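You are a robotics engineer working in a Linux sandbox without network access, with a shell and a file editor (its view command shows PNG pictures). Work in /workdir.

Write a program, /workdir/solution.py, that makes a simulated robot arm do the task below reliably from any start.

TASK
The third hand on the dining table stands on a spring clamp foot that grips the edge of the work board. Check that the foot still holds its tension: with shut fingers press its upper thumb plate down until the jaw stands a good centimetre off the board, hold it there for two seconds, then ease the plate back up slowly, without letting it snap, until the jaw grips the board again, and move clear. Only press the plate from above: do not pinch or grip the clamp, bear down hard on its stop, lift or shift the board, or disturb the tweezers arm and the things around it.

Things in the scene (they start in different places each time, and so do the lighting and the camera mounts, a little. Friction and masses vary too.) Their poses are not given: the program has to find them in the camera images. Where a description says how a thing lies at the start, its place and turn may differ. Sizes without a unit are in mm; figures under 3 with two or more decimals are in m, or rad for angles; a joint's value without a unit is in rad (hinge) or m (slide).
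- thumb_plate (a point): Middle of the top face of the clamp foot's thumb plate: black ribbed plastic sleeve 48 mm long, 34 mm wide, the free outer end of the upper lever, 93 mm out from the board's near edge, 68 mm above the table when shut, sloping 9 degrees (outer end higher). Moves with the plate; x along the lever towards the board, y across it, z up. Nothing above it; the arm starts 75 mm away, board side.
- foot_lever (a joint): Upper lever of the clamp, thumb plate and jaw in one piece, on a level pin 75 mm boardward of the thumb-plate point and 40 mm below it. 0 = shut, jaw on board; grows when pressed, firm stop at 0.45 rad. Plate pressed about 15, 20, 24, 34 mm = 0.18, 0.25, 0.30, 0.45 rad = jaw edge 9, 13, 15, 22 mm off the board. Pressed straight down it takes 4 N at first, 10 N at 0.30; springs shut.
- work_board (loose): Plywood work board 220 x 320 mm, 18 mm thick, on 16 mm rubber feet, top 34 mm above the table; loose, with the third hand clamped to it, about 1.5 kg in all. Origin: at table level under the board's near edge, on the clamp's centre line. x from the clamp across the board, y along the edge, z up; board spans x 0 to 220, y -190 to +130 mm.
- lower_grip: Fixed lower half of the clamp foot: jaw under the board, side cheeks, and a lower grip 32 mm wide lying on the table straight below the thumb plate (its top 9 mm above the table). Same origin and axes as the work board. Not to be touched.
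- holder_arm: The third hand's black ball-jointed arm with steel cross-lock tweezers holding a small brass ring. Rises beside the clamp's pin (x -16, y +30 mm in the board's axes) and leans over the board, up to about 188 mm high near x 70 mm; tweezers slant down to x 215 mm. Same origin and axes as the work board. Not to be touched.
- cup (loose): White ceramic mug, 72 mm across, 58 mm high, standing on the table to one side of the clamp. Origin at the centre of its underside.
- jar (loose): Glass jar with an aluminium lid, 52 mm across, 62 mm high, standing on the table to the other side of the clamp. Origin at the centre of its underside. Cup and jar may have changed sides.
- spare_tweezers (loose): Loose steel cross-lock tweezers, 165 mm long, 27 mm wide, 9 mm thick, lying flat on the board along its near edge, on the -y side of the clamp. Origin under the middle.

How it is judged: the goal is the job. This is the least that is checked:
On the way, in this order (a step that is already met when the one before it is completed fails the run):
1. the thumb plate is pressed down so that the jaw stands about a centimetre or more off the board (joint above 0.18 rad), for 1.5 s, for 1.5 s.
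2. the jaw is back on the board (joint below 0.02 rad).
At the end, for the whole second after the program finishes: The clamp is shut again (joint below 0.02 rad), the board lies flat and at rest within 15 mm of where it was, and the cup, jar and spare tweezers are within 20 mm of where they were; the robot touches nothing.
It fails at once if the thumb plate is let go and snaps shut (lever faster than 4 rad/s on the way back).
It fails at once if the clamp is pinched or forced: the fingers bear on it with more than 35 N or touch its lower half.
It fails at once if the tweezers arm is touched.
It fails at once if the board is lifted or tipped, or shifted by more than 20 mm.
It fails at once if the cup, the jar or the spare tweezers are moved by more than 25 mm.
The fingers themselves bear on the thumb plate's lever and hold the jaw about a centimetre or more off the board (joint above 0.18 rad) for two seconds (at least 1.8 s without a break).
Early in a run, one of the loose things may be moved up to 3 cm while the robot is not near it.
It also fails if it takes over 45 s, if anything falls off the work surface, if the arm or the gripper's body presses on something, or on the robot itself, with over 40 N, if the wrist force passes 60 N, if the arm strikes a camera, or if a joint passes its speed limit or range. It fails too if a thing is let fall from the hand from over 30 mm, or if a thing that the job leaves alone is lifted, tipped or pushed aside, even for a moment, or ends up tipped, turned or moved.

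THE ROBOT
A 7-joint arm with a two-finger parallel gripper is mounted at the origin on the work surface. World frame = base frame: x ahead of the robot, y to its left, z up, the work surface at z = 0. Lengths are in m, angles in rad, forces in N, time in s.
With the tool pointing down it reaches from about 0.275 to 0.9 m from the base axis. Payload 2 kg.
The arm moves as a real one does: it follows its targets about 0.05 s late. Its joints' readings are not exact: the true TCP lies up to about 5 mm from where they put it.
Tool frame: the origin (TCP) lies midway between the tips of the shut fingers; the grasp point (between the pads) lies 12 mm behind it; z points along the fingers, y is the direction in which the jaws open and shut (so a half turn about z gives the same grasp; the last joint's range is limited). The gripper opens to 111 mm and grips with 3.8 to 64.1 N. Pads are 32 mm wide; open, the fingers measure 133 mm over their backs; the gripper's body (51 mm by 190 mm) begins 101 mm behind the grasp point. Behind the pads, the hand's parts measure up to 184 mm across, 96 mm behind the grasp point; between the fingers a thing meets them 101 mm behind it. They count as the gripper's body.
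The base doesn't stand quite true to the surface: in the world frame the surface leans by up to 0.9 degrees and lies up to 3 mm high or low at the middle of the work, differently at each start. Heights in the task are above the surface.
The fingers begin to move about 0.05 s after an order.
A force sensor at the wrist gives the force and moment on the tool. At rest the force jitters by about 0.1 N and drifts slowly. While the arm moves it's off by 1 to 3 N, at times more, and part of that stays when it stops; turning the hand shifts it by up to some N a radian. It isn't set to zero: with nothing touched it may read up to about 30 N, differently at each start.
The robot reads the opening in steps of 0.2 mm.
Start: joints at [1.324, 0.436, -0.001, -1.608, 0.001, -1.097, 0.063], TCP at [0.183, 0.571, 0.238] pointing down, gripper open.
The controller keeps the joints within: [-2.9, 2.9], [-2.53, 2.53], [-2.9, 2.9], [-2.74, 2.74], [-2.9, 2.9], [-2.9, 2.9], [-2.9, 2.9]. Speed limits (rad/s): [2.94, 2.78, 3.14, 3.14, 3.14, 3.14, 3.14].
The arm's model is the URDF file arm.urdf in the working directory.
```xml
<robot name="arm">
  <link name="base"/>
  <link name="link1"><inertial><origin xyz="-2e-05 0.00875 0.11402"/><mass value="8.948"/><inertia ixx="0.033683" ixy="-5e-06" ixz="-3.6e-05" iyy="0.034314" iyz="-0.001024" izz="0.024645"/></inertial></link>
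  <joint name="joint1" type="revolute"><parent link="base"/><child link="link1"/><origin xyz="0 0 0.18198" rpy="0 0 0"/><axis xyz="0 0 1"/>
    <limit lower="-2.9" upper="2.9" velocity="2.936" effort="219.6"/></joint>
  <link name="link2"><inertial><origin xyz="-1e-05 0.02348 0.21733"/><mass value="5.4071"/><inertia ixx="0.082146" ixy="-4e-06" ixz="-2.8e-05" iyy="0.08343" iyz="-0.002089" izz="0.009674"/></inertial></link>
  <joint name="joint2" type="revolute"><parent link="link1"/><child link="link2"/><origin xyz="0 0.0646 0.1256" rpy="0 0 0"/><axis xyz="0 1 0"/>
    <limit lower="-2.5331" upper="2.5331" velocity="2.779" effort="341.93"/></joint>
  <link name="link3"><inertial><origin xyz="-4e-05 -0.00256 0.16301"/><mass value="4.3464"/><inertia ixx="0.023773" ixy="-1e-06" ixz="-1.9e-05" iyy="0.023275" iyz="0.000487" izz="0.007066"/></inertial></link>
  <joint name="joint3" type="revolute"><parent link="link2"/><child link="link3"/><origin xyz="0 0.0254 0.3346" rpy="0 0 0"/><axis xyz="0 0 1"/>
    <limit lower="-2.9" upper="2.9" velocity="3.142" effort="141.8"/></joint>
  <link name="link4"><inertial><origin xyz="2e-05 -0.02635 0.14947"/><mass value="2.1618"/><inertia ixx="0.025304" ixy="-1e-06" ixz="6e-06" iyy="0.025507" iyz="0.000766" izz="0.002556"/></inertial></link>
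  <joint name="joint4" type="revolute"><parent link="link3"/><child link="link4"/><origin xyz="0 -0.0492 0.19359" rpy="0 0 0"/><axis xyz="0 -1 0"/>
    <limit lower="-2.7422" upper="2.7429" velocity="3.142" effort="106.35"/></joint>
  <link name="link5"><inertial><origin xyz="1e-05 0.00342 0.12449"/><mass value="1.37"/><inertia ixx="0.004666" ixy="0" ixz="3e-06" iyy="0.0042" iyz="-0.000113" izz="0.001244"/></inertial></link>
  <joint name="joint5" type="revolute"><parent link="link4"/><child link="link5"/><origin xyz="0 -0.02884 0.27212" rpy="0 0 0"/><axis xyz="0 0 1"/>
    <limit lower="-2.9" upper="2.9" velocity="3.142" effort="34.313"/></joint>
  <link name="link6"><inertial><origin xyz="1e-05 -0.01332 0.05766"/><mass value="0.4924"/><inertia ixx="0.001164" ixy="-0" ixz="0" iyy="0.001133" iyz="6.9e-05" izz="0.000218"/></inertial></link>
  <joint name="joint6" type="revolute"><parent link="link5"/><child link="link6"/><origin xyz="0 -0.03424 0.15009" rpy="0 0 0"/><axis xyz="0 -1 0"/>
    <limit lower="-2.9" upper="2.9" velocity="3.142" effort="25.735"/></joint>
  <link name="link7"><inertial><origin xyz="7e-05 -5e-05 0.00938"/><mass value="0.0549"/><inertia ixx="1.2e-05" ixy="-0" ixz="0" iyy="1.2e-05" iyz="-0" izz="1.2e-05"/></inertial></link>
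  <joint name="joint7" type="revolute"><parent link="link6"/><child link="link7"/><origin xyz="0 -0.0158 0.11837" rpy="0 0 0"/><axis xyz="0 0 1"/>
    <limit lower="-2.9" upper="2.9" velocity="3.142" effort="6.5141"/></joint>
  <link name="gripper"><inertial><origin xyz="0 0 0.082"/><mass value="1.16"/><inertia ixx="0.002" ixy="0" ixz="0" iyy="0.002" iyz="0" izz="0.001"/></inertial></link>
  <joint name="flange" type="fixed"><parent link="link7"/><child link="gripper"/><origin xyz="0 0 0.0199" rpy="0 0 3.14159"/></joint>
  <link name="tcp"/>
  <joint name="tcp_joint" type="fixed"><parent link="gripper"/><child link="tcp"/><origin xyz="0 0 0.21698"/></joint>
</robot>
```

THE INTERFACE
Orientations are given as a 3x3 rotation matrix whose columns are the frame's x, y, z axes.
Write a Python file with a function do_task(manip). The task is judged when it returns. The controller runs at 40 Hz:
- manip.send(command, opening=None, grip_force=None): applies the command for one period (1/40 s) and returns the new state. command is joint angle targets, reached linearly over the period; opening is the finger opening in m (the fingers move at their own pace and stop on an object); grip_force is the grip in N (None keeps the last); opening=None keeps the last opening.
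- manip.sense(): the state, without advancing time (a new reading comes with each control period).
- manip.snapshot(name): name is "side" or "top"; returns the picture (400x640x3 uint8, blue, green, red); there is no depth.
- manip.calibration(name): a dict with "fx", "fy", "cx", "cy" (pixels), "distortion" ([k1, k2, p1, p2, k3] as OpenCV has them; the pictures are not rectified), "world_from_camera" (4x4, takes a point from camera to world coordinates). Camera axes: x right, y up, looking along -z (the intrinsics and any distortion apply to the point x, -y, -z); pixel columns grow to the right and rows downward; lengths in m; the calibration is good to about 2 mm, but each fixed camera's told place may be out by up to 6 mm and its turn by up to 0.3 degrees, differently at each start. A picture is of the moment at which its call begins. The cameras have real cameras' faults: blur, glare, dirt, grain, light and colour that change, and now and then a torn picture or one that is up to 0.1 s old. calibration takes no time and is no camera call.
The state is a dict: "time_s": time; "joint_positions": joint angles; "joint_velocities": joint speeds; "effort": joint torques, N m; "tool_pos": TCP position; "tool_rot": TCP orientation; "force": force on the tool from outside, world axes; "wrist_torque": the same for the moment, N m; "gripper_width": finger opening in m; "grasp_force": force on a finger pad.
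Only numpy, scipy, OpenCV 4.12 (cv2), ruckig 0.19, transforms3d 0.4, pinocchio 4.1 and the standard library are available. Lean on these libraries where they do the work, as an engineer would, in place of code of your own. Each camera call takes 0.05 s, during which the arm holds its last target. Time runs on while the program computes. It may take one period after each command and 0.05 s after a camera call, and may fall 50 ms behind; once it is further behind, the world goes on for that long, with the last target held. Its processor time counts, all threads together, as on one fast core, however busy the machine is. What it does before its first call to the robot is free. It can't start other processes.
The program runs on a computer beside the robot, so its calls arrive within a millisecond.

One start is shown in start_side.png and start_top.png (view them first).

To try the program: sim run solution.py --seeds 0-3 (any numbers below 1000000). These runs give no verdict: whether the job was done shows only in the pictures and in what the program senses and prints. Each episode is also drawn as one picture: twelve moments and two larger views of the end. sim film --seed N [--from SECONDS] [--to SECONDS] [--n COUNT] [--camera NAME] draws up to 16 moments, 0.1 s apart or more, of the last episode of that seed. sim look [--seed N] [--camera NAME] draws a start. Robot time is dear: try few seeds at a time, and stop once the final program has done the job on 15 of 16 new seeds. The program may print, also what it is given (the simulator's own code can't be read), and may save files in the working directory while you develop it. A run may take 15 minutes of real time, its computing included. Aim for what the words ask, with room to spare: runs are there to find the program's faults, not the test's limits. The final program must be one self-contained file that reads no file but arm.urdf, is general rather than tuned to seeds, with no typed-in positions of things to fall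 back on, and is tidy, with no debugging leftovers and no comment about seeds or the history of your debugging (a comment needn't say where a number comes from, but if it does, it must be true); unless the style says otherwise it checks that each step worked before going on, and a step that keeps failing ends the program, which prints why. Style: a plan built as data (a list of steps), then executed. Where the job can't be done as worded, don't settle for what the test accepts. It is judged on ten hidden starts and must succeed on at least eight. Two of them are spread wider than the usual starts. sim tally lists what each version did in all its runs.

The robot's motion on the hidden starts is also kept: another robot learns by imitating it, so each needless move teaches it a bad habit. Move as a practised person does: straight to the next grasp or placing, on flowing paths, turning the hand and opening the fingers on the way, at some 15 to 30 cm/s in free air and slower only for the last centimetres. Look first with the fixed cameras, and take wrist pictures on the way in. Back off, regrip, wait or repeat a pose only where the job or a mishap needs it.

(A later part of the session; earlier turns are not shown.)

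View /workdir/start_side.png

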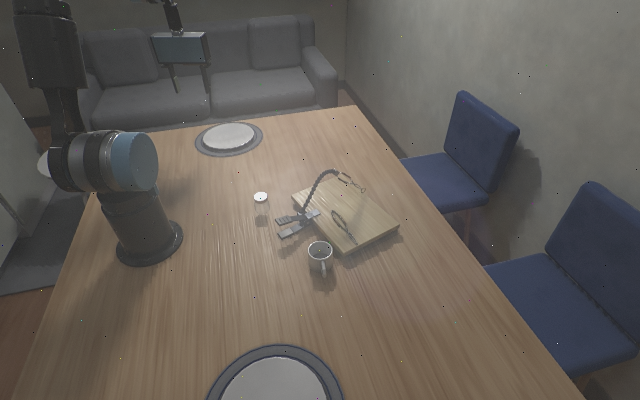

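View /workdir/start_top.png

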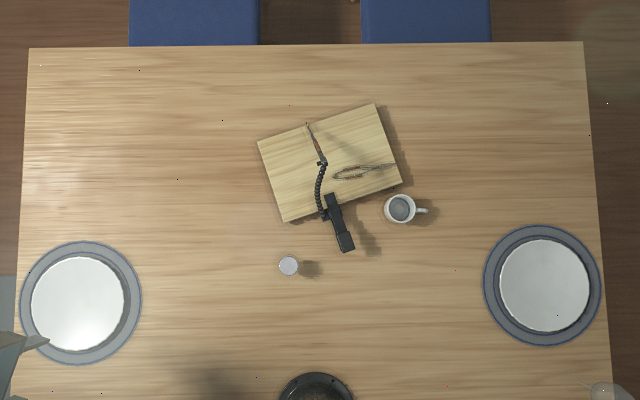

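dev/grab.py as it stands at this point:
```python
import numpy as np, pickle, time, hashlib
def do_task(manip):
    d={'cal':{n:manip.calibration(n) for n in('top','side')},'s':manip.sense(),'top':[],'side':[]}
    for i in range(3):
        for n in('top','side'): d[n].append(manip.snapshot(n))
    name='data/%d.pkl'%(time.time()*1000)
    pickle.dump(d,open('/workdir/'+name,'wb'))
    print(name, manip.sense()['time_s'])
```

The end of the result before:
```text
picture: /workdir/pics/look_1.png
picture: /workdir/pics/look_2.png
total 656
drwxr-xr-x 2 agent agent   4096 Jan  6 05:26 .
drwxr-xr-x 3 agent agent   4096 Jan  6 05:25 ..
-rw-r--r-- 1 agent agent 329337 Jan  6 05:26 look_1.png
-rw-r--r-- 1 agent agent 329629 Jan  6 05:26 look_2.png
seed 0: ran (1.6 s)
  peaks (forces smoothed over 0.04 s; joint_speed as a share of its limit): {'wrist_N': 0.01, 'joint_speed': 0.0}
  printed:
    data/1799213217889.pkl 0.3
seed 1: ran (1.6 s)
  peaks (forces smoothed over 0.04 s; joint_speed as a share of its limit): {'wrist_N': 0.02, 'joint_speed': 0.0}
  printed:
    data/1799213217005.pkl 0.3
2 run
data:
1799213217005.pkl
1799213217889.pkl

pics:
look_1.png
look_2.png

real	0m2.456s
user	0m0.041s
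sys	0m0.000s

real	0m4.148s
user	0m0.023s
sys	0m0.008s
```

```bash
cd /workdir; sim run dev/grab.py --seeds 2-23 > /tmp/g.txt; python3 - <<'E'
import re,os,pickle,numpy as np,cv2
t=open('/tmp/g.txt').read()
os.rename('data/1799213217889.pkl','data/s0.pkl');os.rename('data/1799213217005.pkl','data/s1.pkl')
for s,f in re.findall(r'seed (\d+):.*?(data/\d+\.pkl)',t,re.S): os.rename(f,f'data/s{s}.pkl')
np.set_printoptions(precision=4,suppress=True)
D=[pickle.load(open(f'data/s{i}.pkl','rb')) for i in range(24)]
for d in D[:2]: print(d['cal'],d['s'])
for n in('top','side'):
  for k in range(2):
    cv2.imwrite(f'/tmp/m_{n}{k}.png',np.vstack([np.hstack([D[k*12+r*3+c][n][0] for c in range(3)]) for r in range(4)]))
E
```

View /tmp/m_top0.png

View /tmp/m_top1.png

View /tmp/m_side0.png

```text
{'top': {'fx': 489.59, 'fy': 489.59, 'cx': 316.41, 'cy': 177.19, 'distortion': array([0., 0., 0., 0., 0.]), 'world_from_camera': array([[-0.0073,  0.992 , -0.1259,  0.4172],
       [-1.    , -0.0081, -0.0056, -0.0167],
       [-0.0066,  0.1259,  0.992 ,  1.2747],
       [ 0.    ,  0.    ,  0.    ,  1.    ]])}, 'side': {'fx': 343.48333333333335, 'fy': 343.48333333333335, 'cx': 319.5, 'cy': 199.5, 'distortion': array([-0.,  0.,  0.,  0.,  0.]), 'world_from_camera': array([[ 0.9674,  0.1547, -0.2006,  0.3428],
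       [-0.2533,  0.6029, -0.7565, -0.8702],
       [ 0.0039,  0.7827,  0.6224,  0.7802],
       [ 0.    ,  0.    ,  0.    ,  1.    ]])}} {'time_s': 0.0, 'joint_positions': array([ 1.3244,  0.4363, -0.0011, -1.609 ,  0.0007, -1.0971,  0.063 ]), 'joint_velocities': array([-0.0036, -0.0014, -0.0031,  0.    ,  0.0018,  0.0053,  0.0004]), 'effort': array([ -0.0983, -45.1585,  -2.0884,  13.7939,  -0.724 ,  -0.0287,
         0.0649]), 'tool_pos': array([0.1833, 0.5709, 0.2382]), 'tool_rot': array([[ 0.3058,  0.9521, -0.0004],
       [ 0.9521, -0.3058, -0.0007],
       [-0.0008, -0.0001, -1.    ]]), 'force': array([  3.8511,   7.3073, -12.2336]), 'wrist_torque': array([ 0.1852, -0.2299, -0.0801]), 'grasp_force': 0.0, 'gripper_width': 0.111112}
{'top': {'fx': 489.59, 'fy': 489.59, 'cx': 316.41, 'cy': 177.19, 'distortion': array([0., 0., 0., 0., 0.]), 'world_from_camera': array([[-0.0201,  0.9923, -0.1224,  0.4154],
       [-0.9998, -0.0202, -0.0001,  0.0056],
       [-0.0026,  0.1223,  0.9925,  1.295 ],
       [ 0.    ,  0.    ,  0.    ,  1.    ]])}, 'side': {'fx': 343.48333333333335, 'fy': 343.48333333333335, 'cx': 319.5, 'cy': 199.5, 'distortion': array([-0.,  0.,  0.,  0.,  0.]), 'world_from_camera': array([[ 0.961 ,  0.2012, -0.19  ,  0.3522],
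       [-0.2747,  0.61  , -0.7432, -0.8487],
       [-0.0336,  0.7664,  0.6415,  0.8024],
       [ 0.    ,  0.    ,  0.    ,  1.    ]])}} {'time_s': 0.0, 'joint_positions': array([ 1.3244,  0.4363, -0.0011, -1.609 ,  0.0007, -1.0971,  0.063 ]), 'joint_velocities': array([-0.003 , -0.0002,  0.0039,  0.0029,  0.0023,  0.0033,  0.0014]), 'effort': array([ -0.568 , -44.5499,  -2.1575,  13.9931,  -0.6927,   0.0342,
         0.0638]), 'tool_pos': array([0.1833, 0.5709, 0.2382]), 'tool_rot': array([[ 0.3058,  0.9521, -0.0004],
       [ 0.9521, -0.3058, -0.0008],
       [-0.0008, -0.0001, -1.    ]]), 'force': array([ 1.0621, -7.0336, -3.1564]), 'wrist_torque': array([-0.0777,  0.0196, -0.0797]), 'grasp_force': 0.0, 'gripper_width': 0.111112}
```

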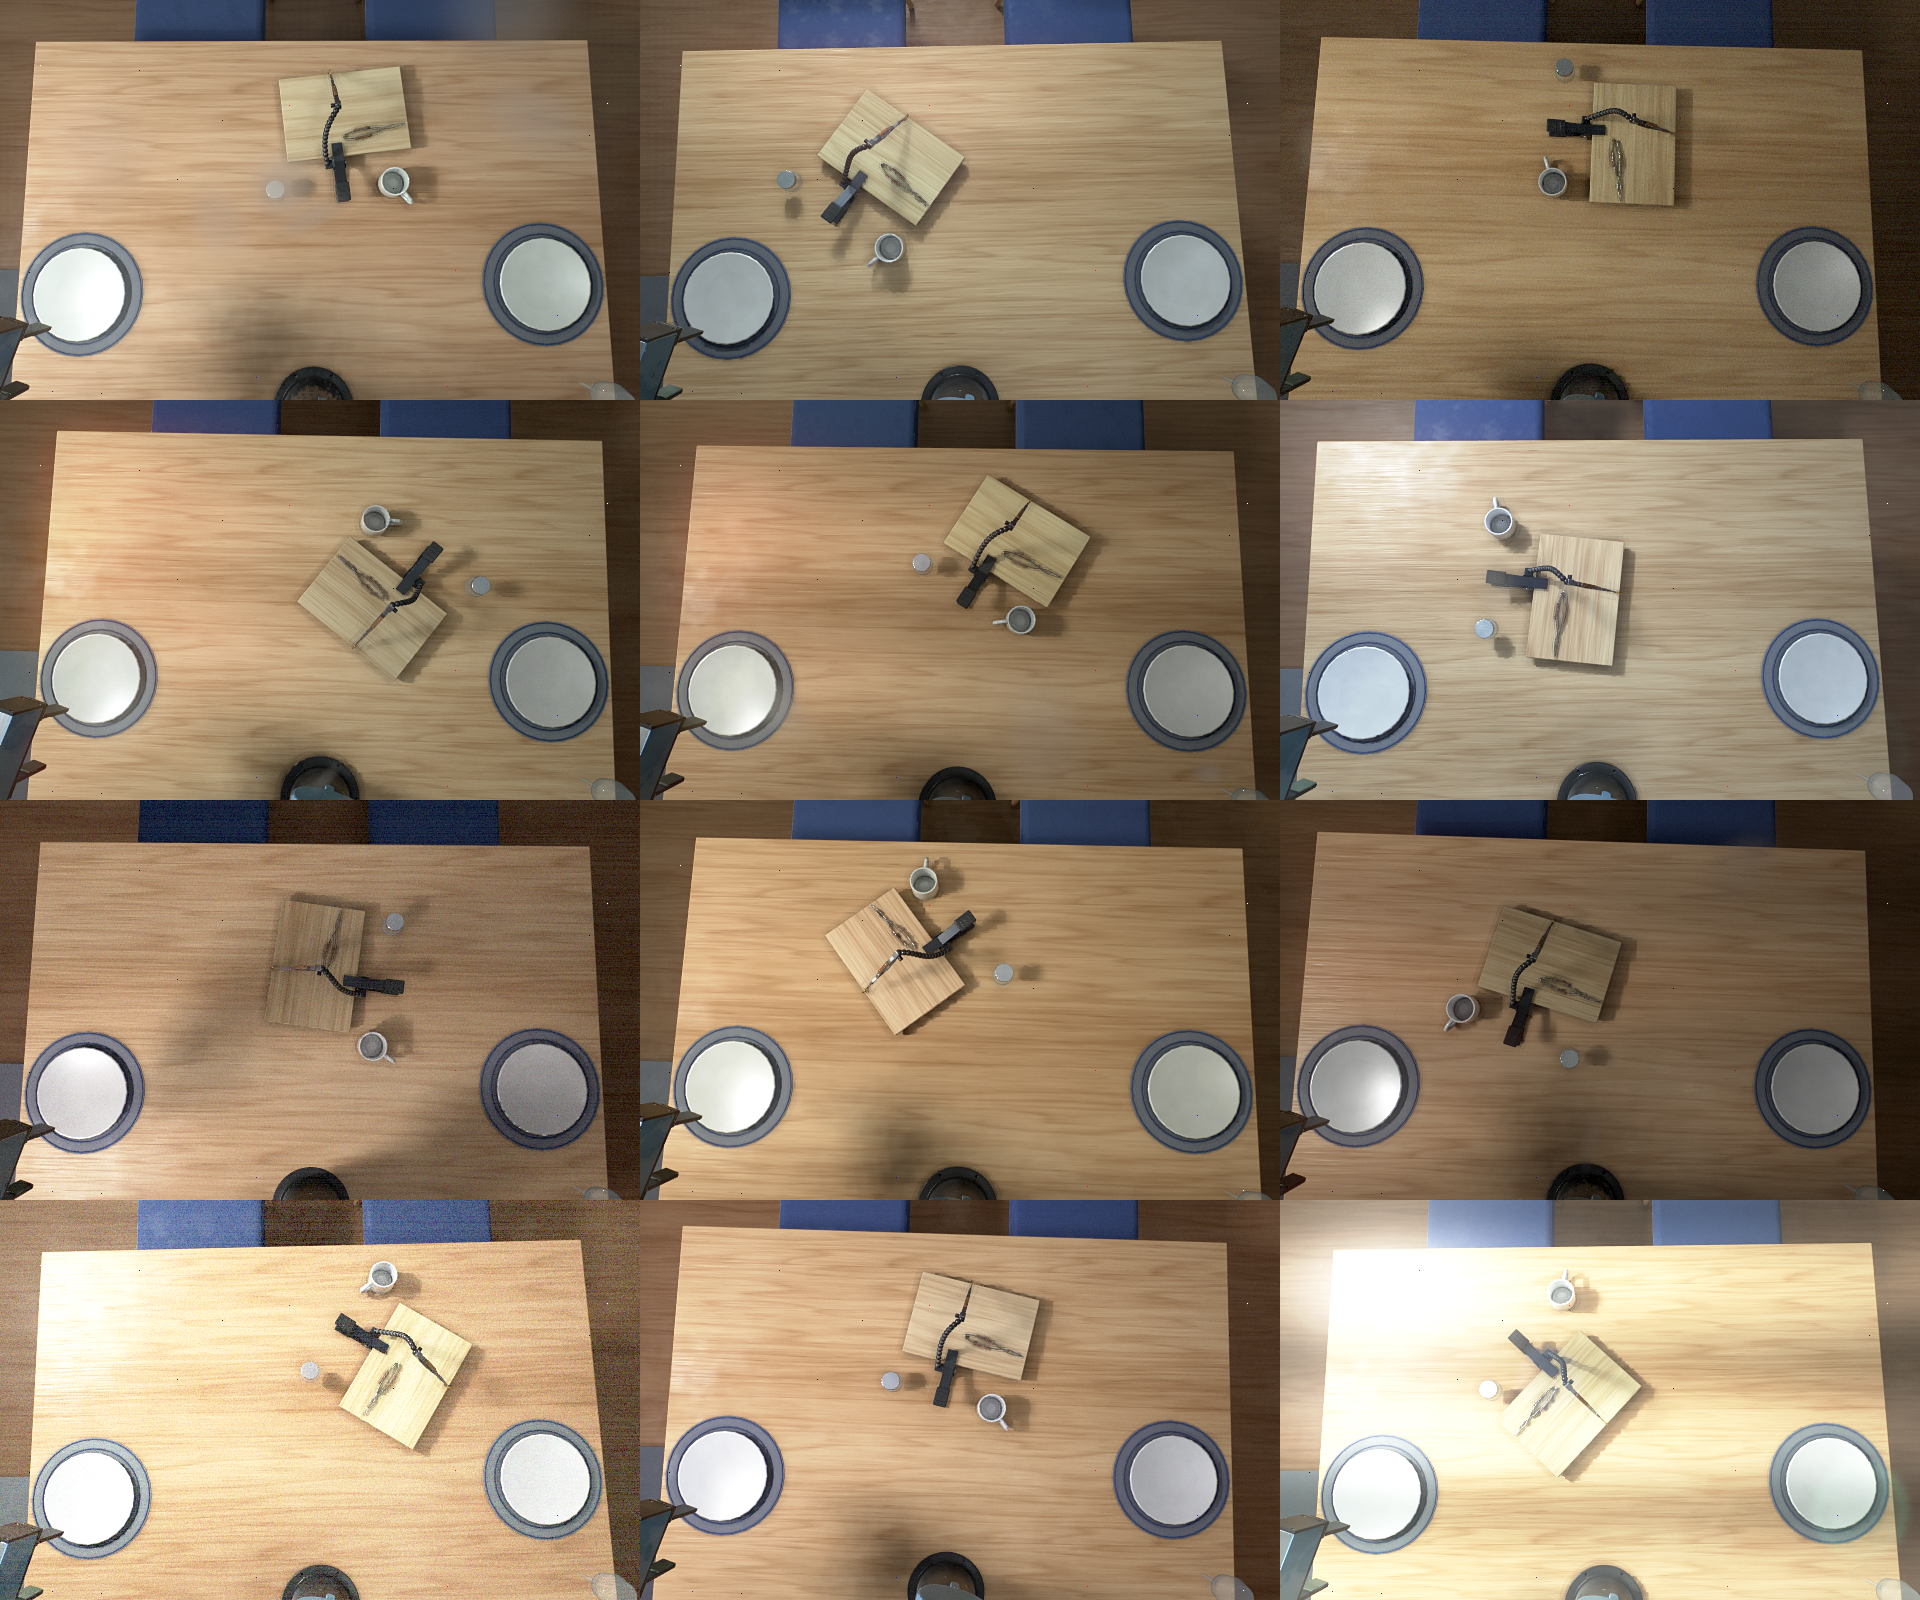

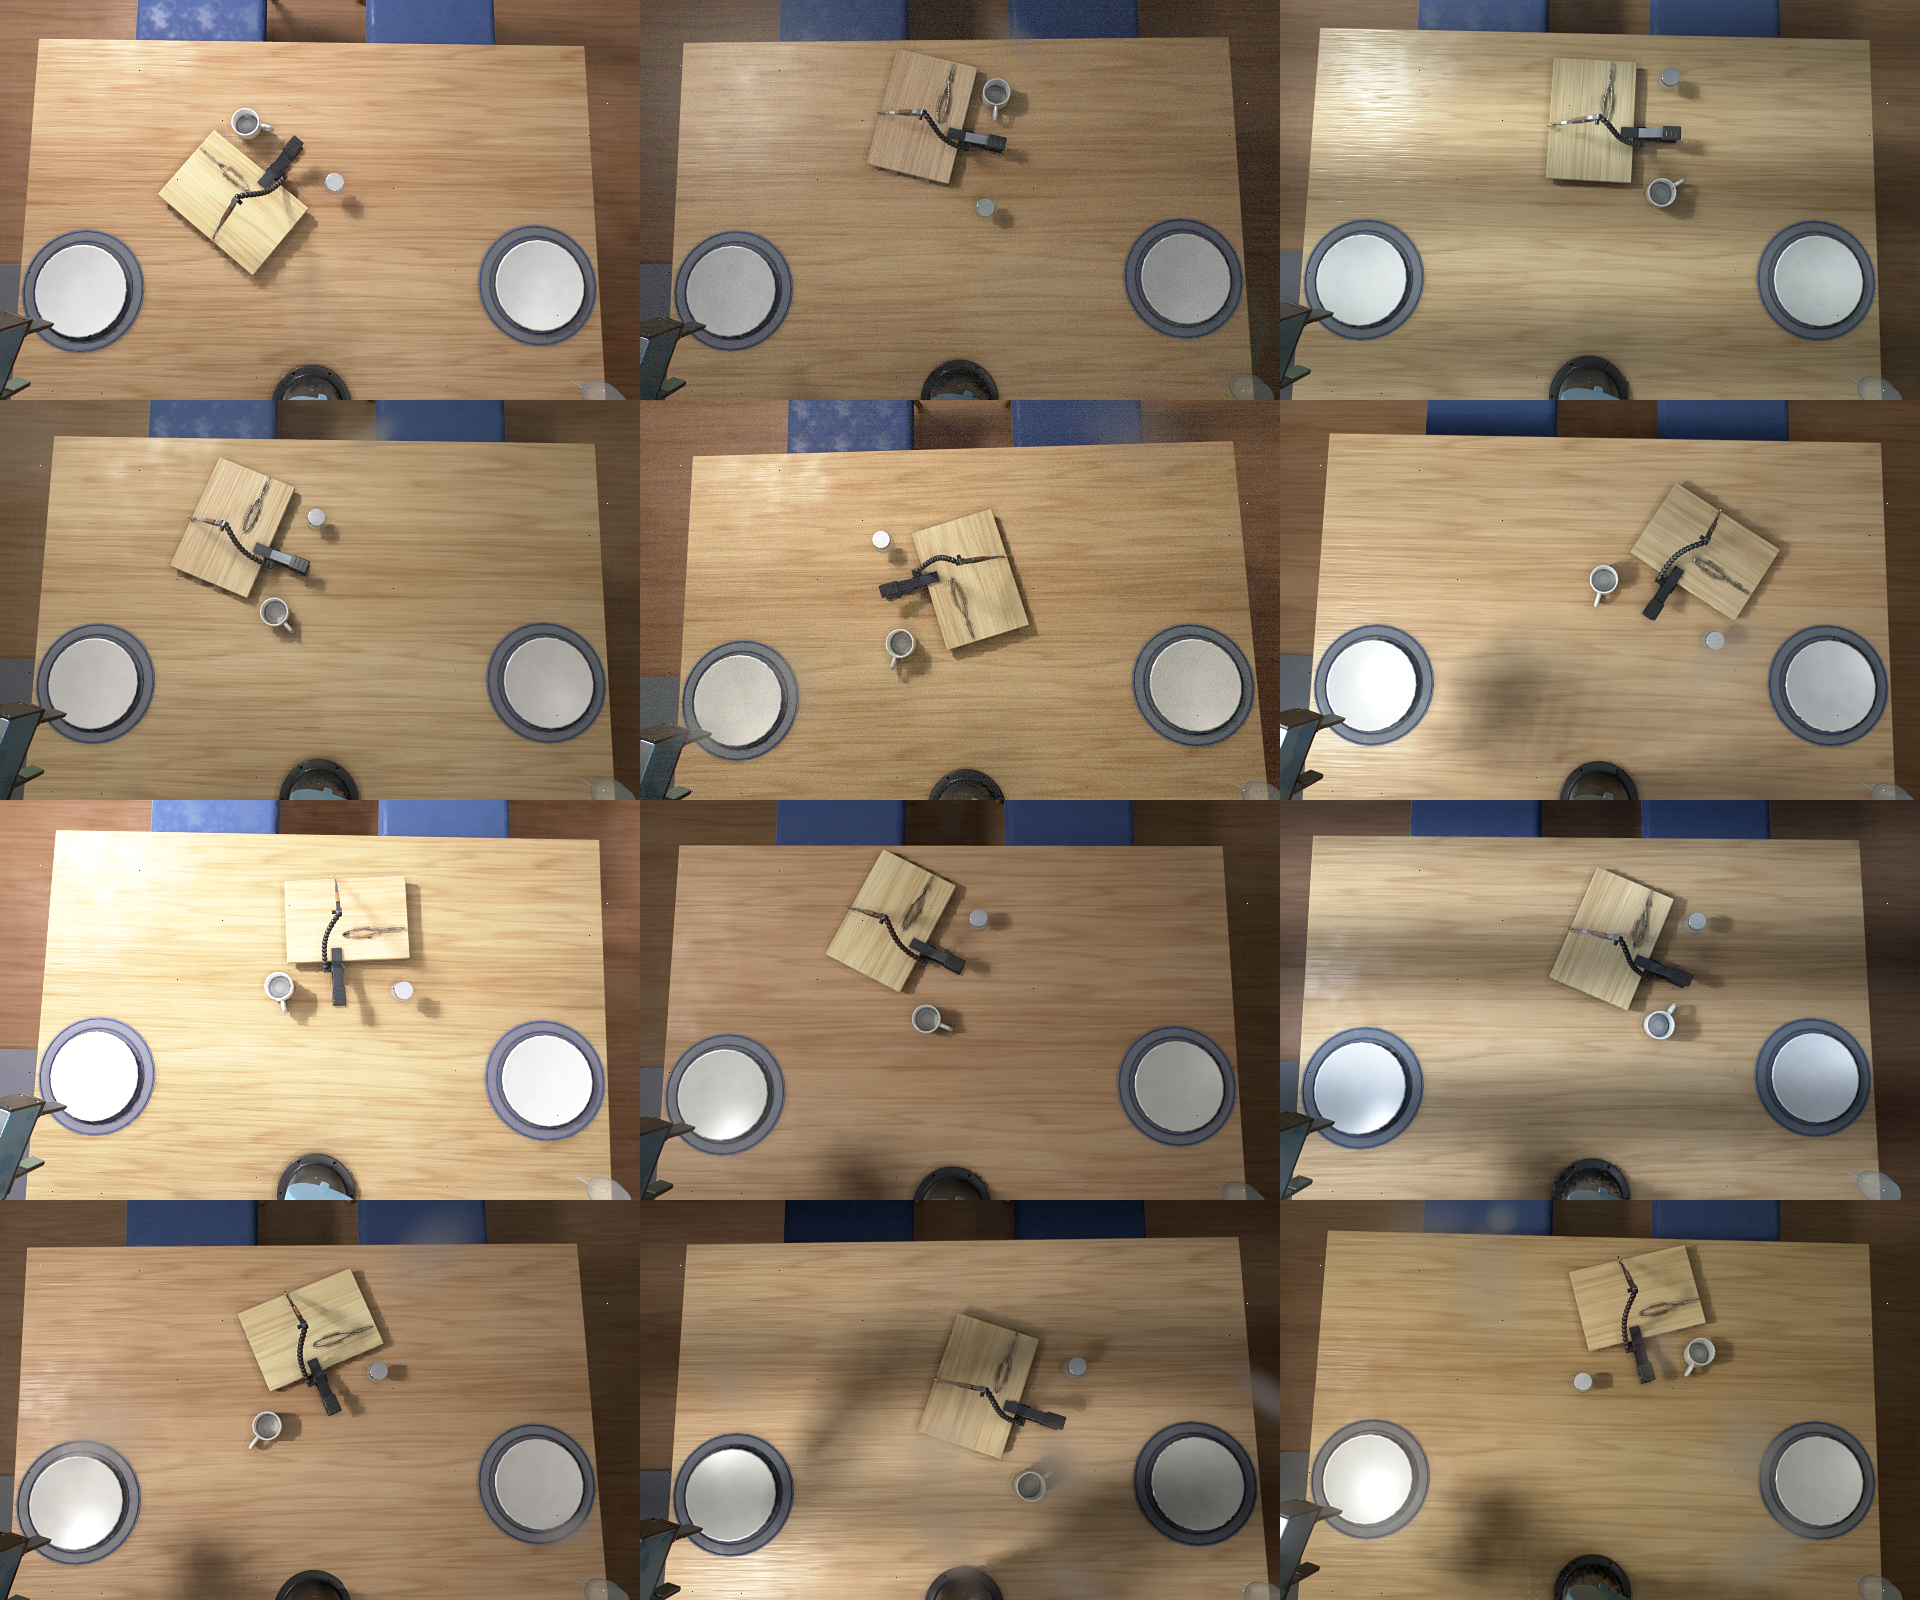

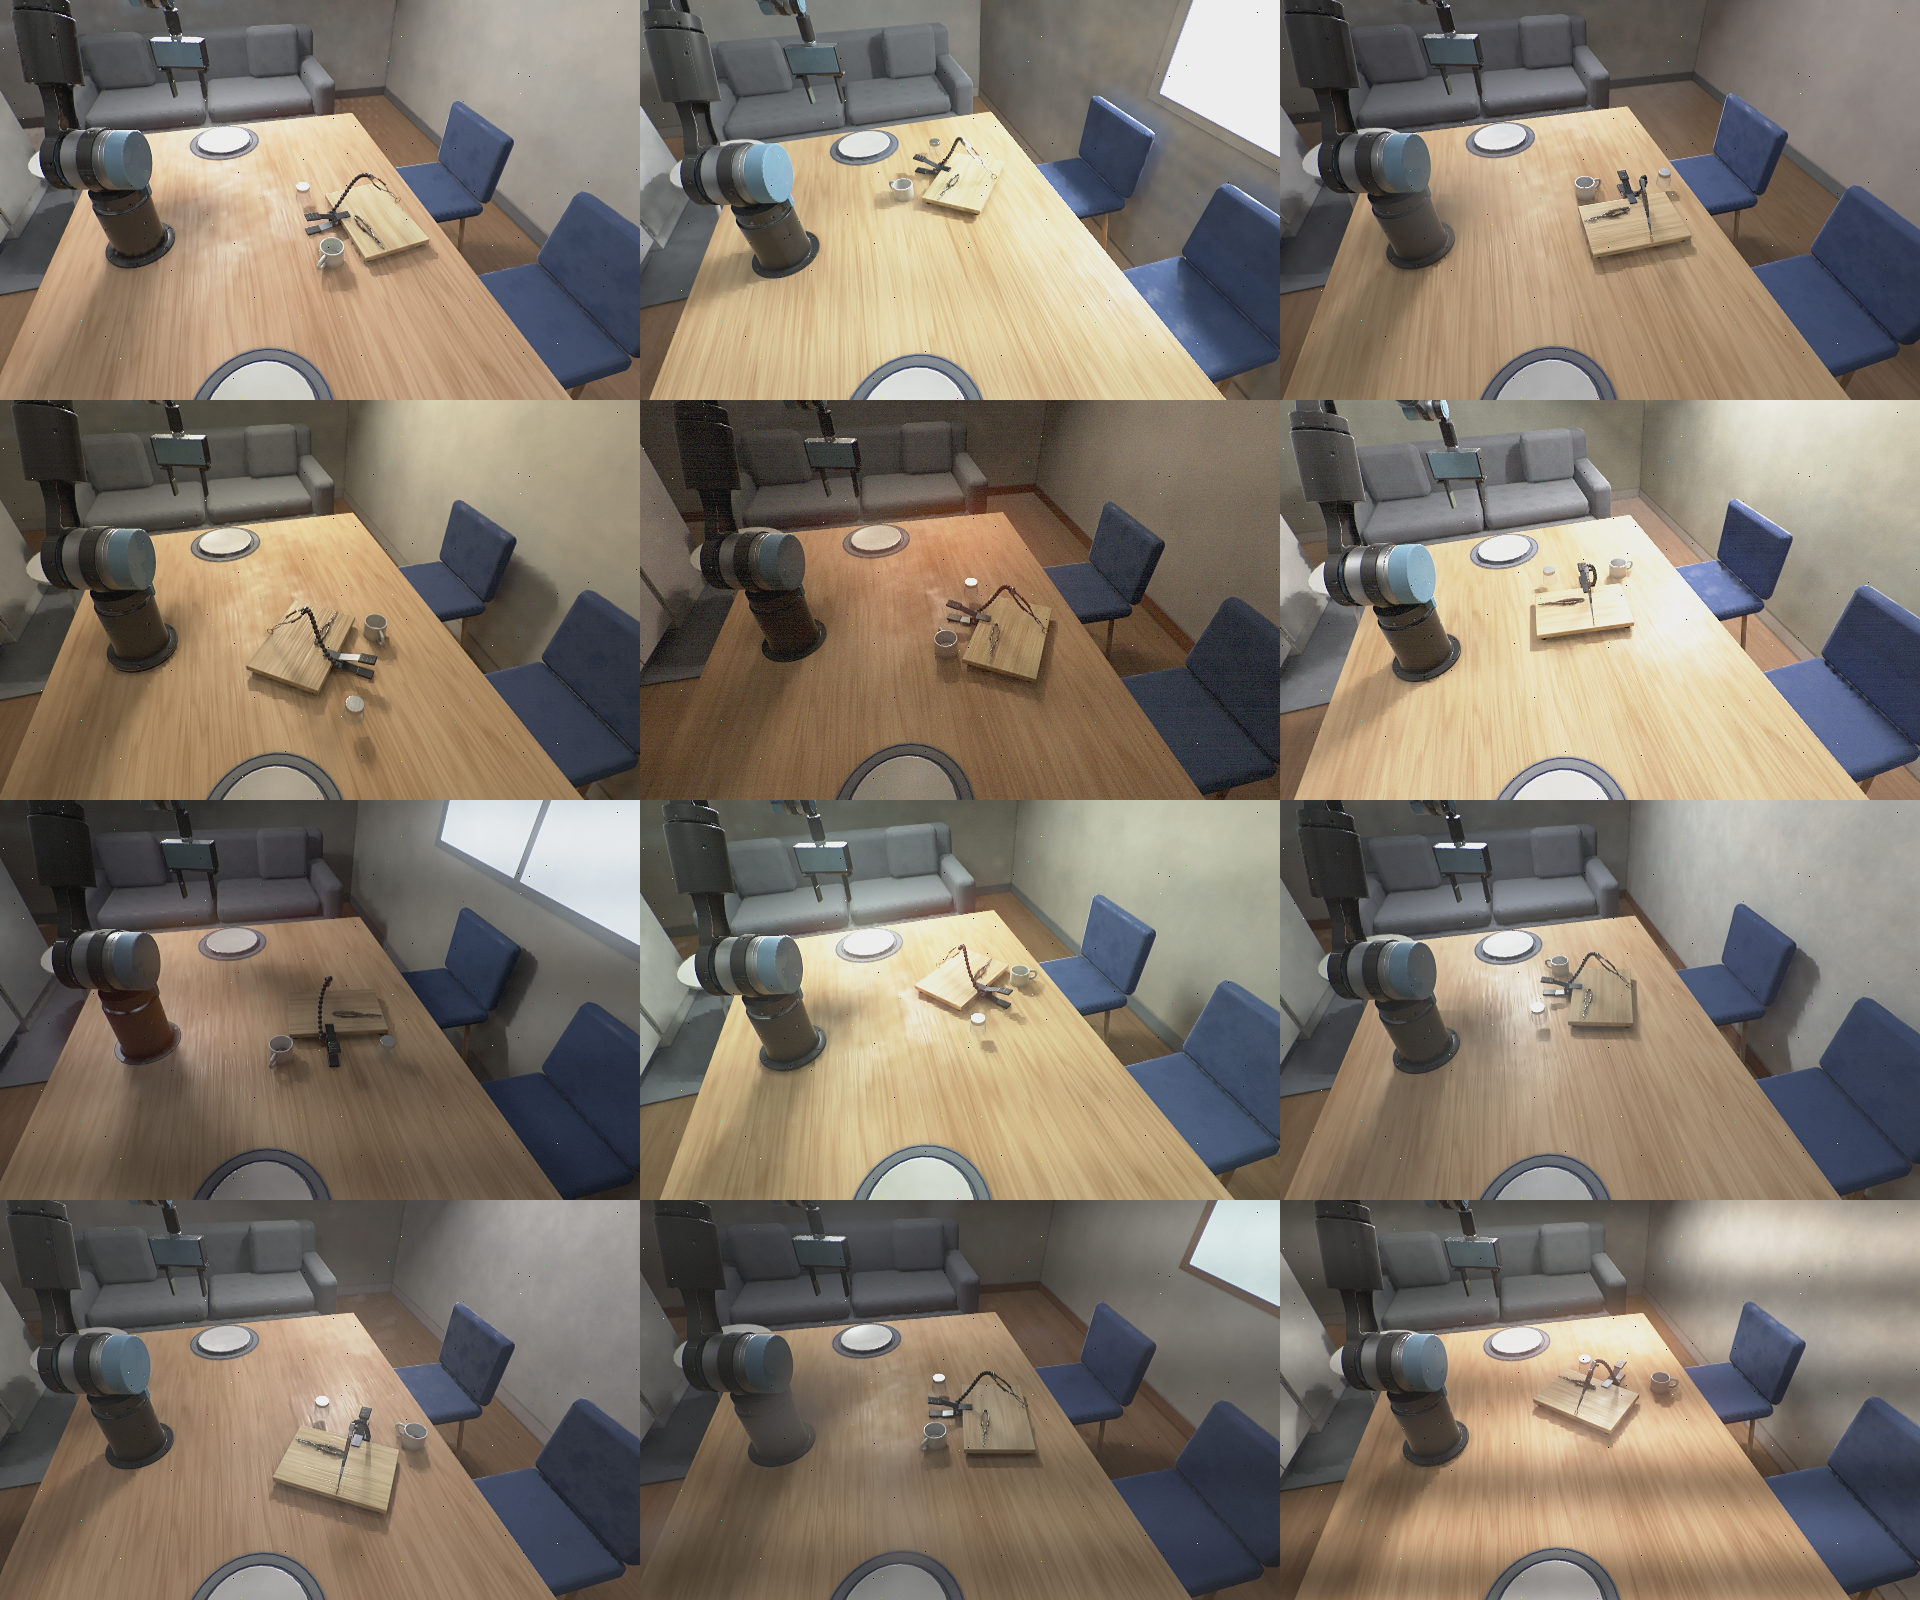

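```bash
cd /workdir; cat > dev/common.py <<'E'
import pickle,numpy as np,cv2
np.set_printoptions(precision=4,suppress=True,linewidth=160)
def load(n=24): return [pickle.load(open(f'/workdir/data/s{i}.pkl','rb')) for i in range(n)]
def proj(c,P):
    T=np.linalg.inv(c['world_from_camera']); p=P@T[:3,:3].T+T[:3,3]
    return np.stack([c['cx']+c['fx']*p[...,0]/-p[...,2], c['cy']-c['fy']*p[...,1]/-p[...,2]],-1)
def feat(im):
    im=cv2.medianBlur(im,3) if 0 else im
    f=im[...,2].astype(np.float32)-0.6*im[...,0]
    bg=cv2.medianBlur(np.clip(f,0,255).astype(np.uint8),41).astype(np.float32)
    return np.clip(1-f/np.maximum(bg,5),0,1)
def tile(L,c):
    L=list(L)+[np.zeros_like(L[0])]*(-len(L)%c)
    return np.vstack([np.hstack(L[i:i+c]) for i in range(0,len(L),c)])
E
cd dev; python3 - <<'E'
from common import *
D=load()
for i,d in enumerate(D):
    o=[]
    for n in('top','side'):
        g=[cv2.GaussianBlur(cv2.cvtColor(x,6).astype(np.float32),(0,0),1) for x in d[n]]
        for a,b in((0,1),(1,2)):
            e=np.abs(g[a]-g[b]); o+= [e.mean(),e.mean(1).max()]
    print(i,np.round(o,1),d['cal']['top']['distortion'].any(),d['cal']['side']['distortion'].any())
cv2.imwrite('/tmp/f_top.png',tile([(feat(d['top'][0])[20:320,130:520]*255).astype(np.uint8) for d in D],5))
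cv2.imwrite('/tmp/f_side.png',tile([(feat(d['side'][0])[100:340,180:480]*255).astype(np.uint8) for d in D],6))
E
```

View /tmp/f_top.png

View /tmp/f_side.png

```text
0 [ 1.6  1.8  3.4  3.9 12.4 14.4  0.2  0.4] False False
1 [ 1.5  1.8  1.2  1.5 26.9 39.6  3.9  9. ] False False
2 [17.3 23.  11.8 18.6  0.3  0.4 15.2 18.3] False False
3 [ 5.8  7.3  9.3 10.8  6.2  6.9 11.6 13.5] False False
4 [ 5.7 12.   7.1 13.9 24.6 30.8 24.6 30.8] False False
5 [ 4.4  5.   4.4  5.   0.6  1.5 30.4 41. ] False False
6 [17.7 24.9 11.1 20.2 17.4 26.7 19.1 25.5] False False
7 [ 0.7  1.1  0.7  1.2  2.   4.5 16.8 22. ] False False
8 [ 5.2 11.   4.7  8.3  0.3  0.4  0.3  0.4] False False
9 [ 2.2  7.1  5.2  8.7 14.  16.8 14.  16.8] False False
10 [ 0.5  1.   0.5  0.9 31.5 46.3 26.  40.9] False False
11 [15.8 34.5 18.3 44.4 17.3 38.4 19.4 41.7] False False
12 [ 0.5  0.9  4.9  5.9  7.2 17.2  7.5 18.5] False False
13 [ 5.3  7.1  5.3  6.9 15.8 18.6  7.2  8.8] False False
14 [13.  22.8 12.8 23.3  0.9  1.9 19.9 25.8] False False
15 [ 3.6  4.3  0.4  0.7  1.4  2.4 17.8 22.5] False False
16 [ 1.5  3.6  8.1 10.6  9.3 11.2  9.3 11.5] False False
17 [ 3.7  7.2 11.5 20.  11.3 15.9  8.3 10.9] False False
18 [ 9.8 12.1  0.6  1.1 10.6 12.1 32.8 37.3] False False
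19 [ 8.9 10.3  8.9 10.2  6.7  7.5 22.2 25.3] False False
20 [19.5 41.6 20.6 40.2  0.9  1.1 16.4 19.1] False False
21 [ 2.9  5.   6.8  9.1  1.8  3.5 19.6 24.7] False False
22 [13.6 35.3 15.1 31.   9.4 11.6  5.2  6.7] False False
23 [ 0.3  0.5  0.3  0.4 35.7 40.7 23.6 27.3] False False
```

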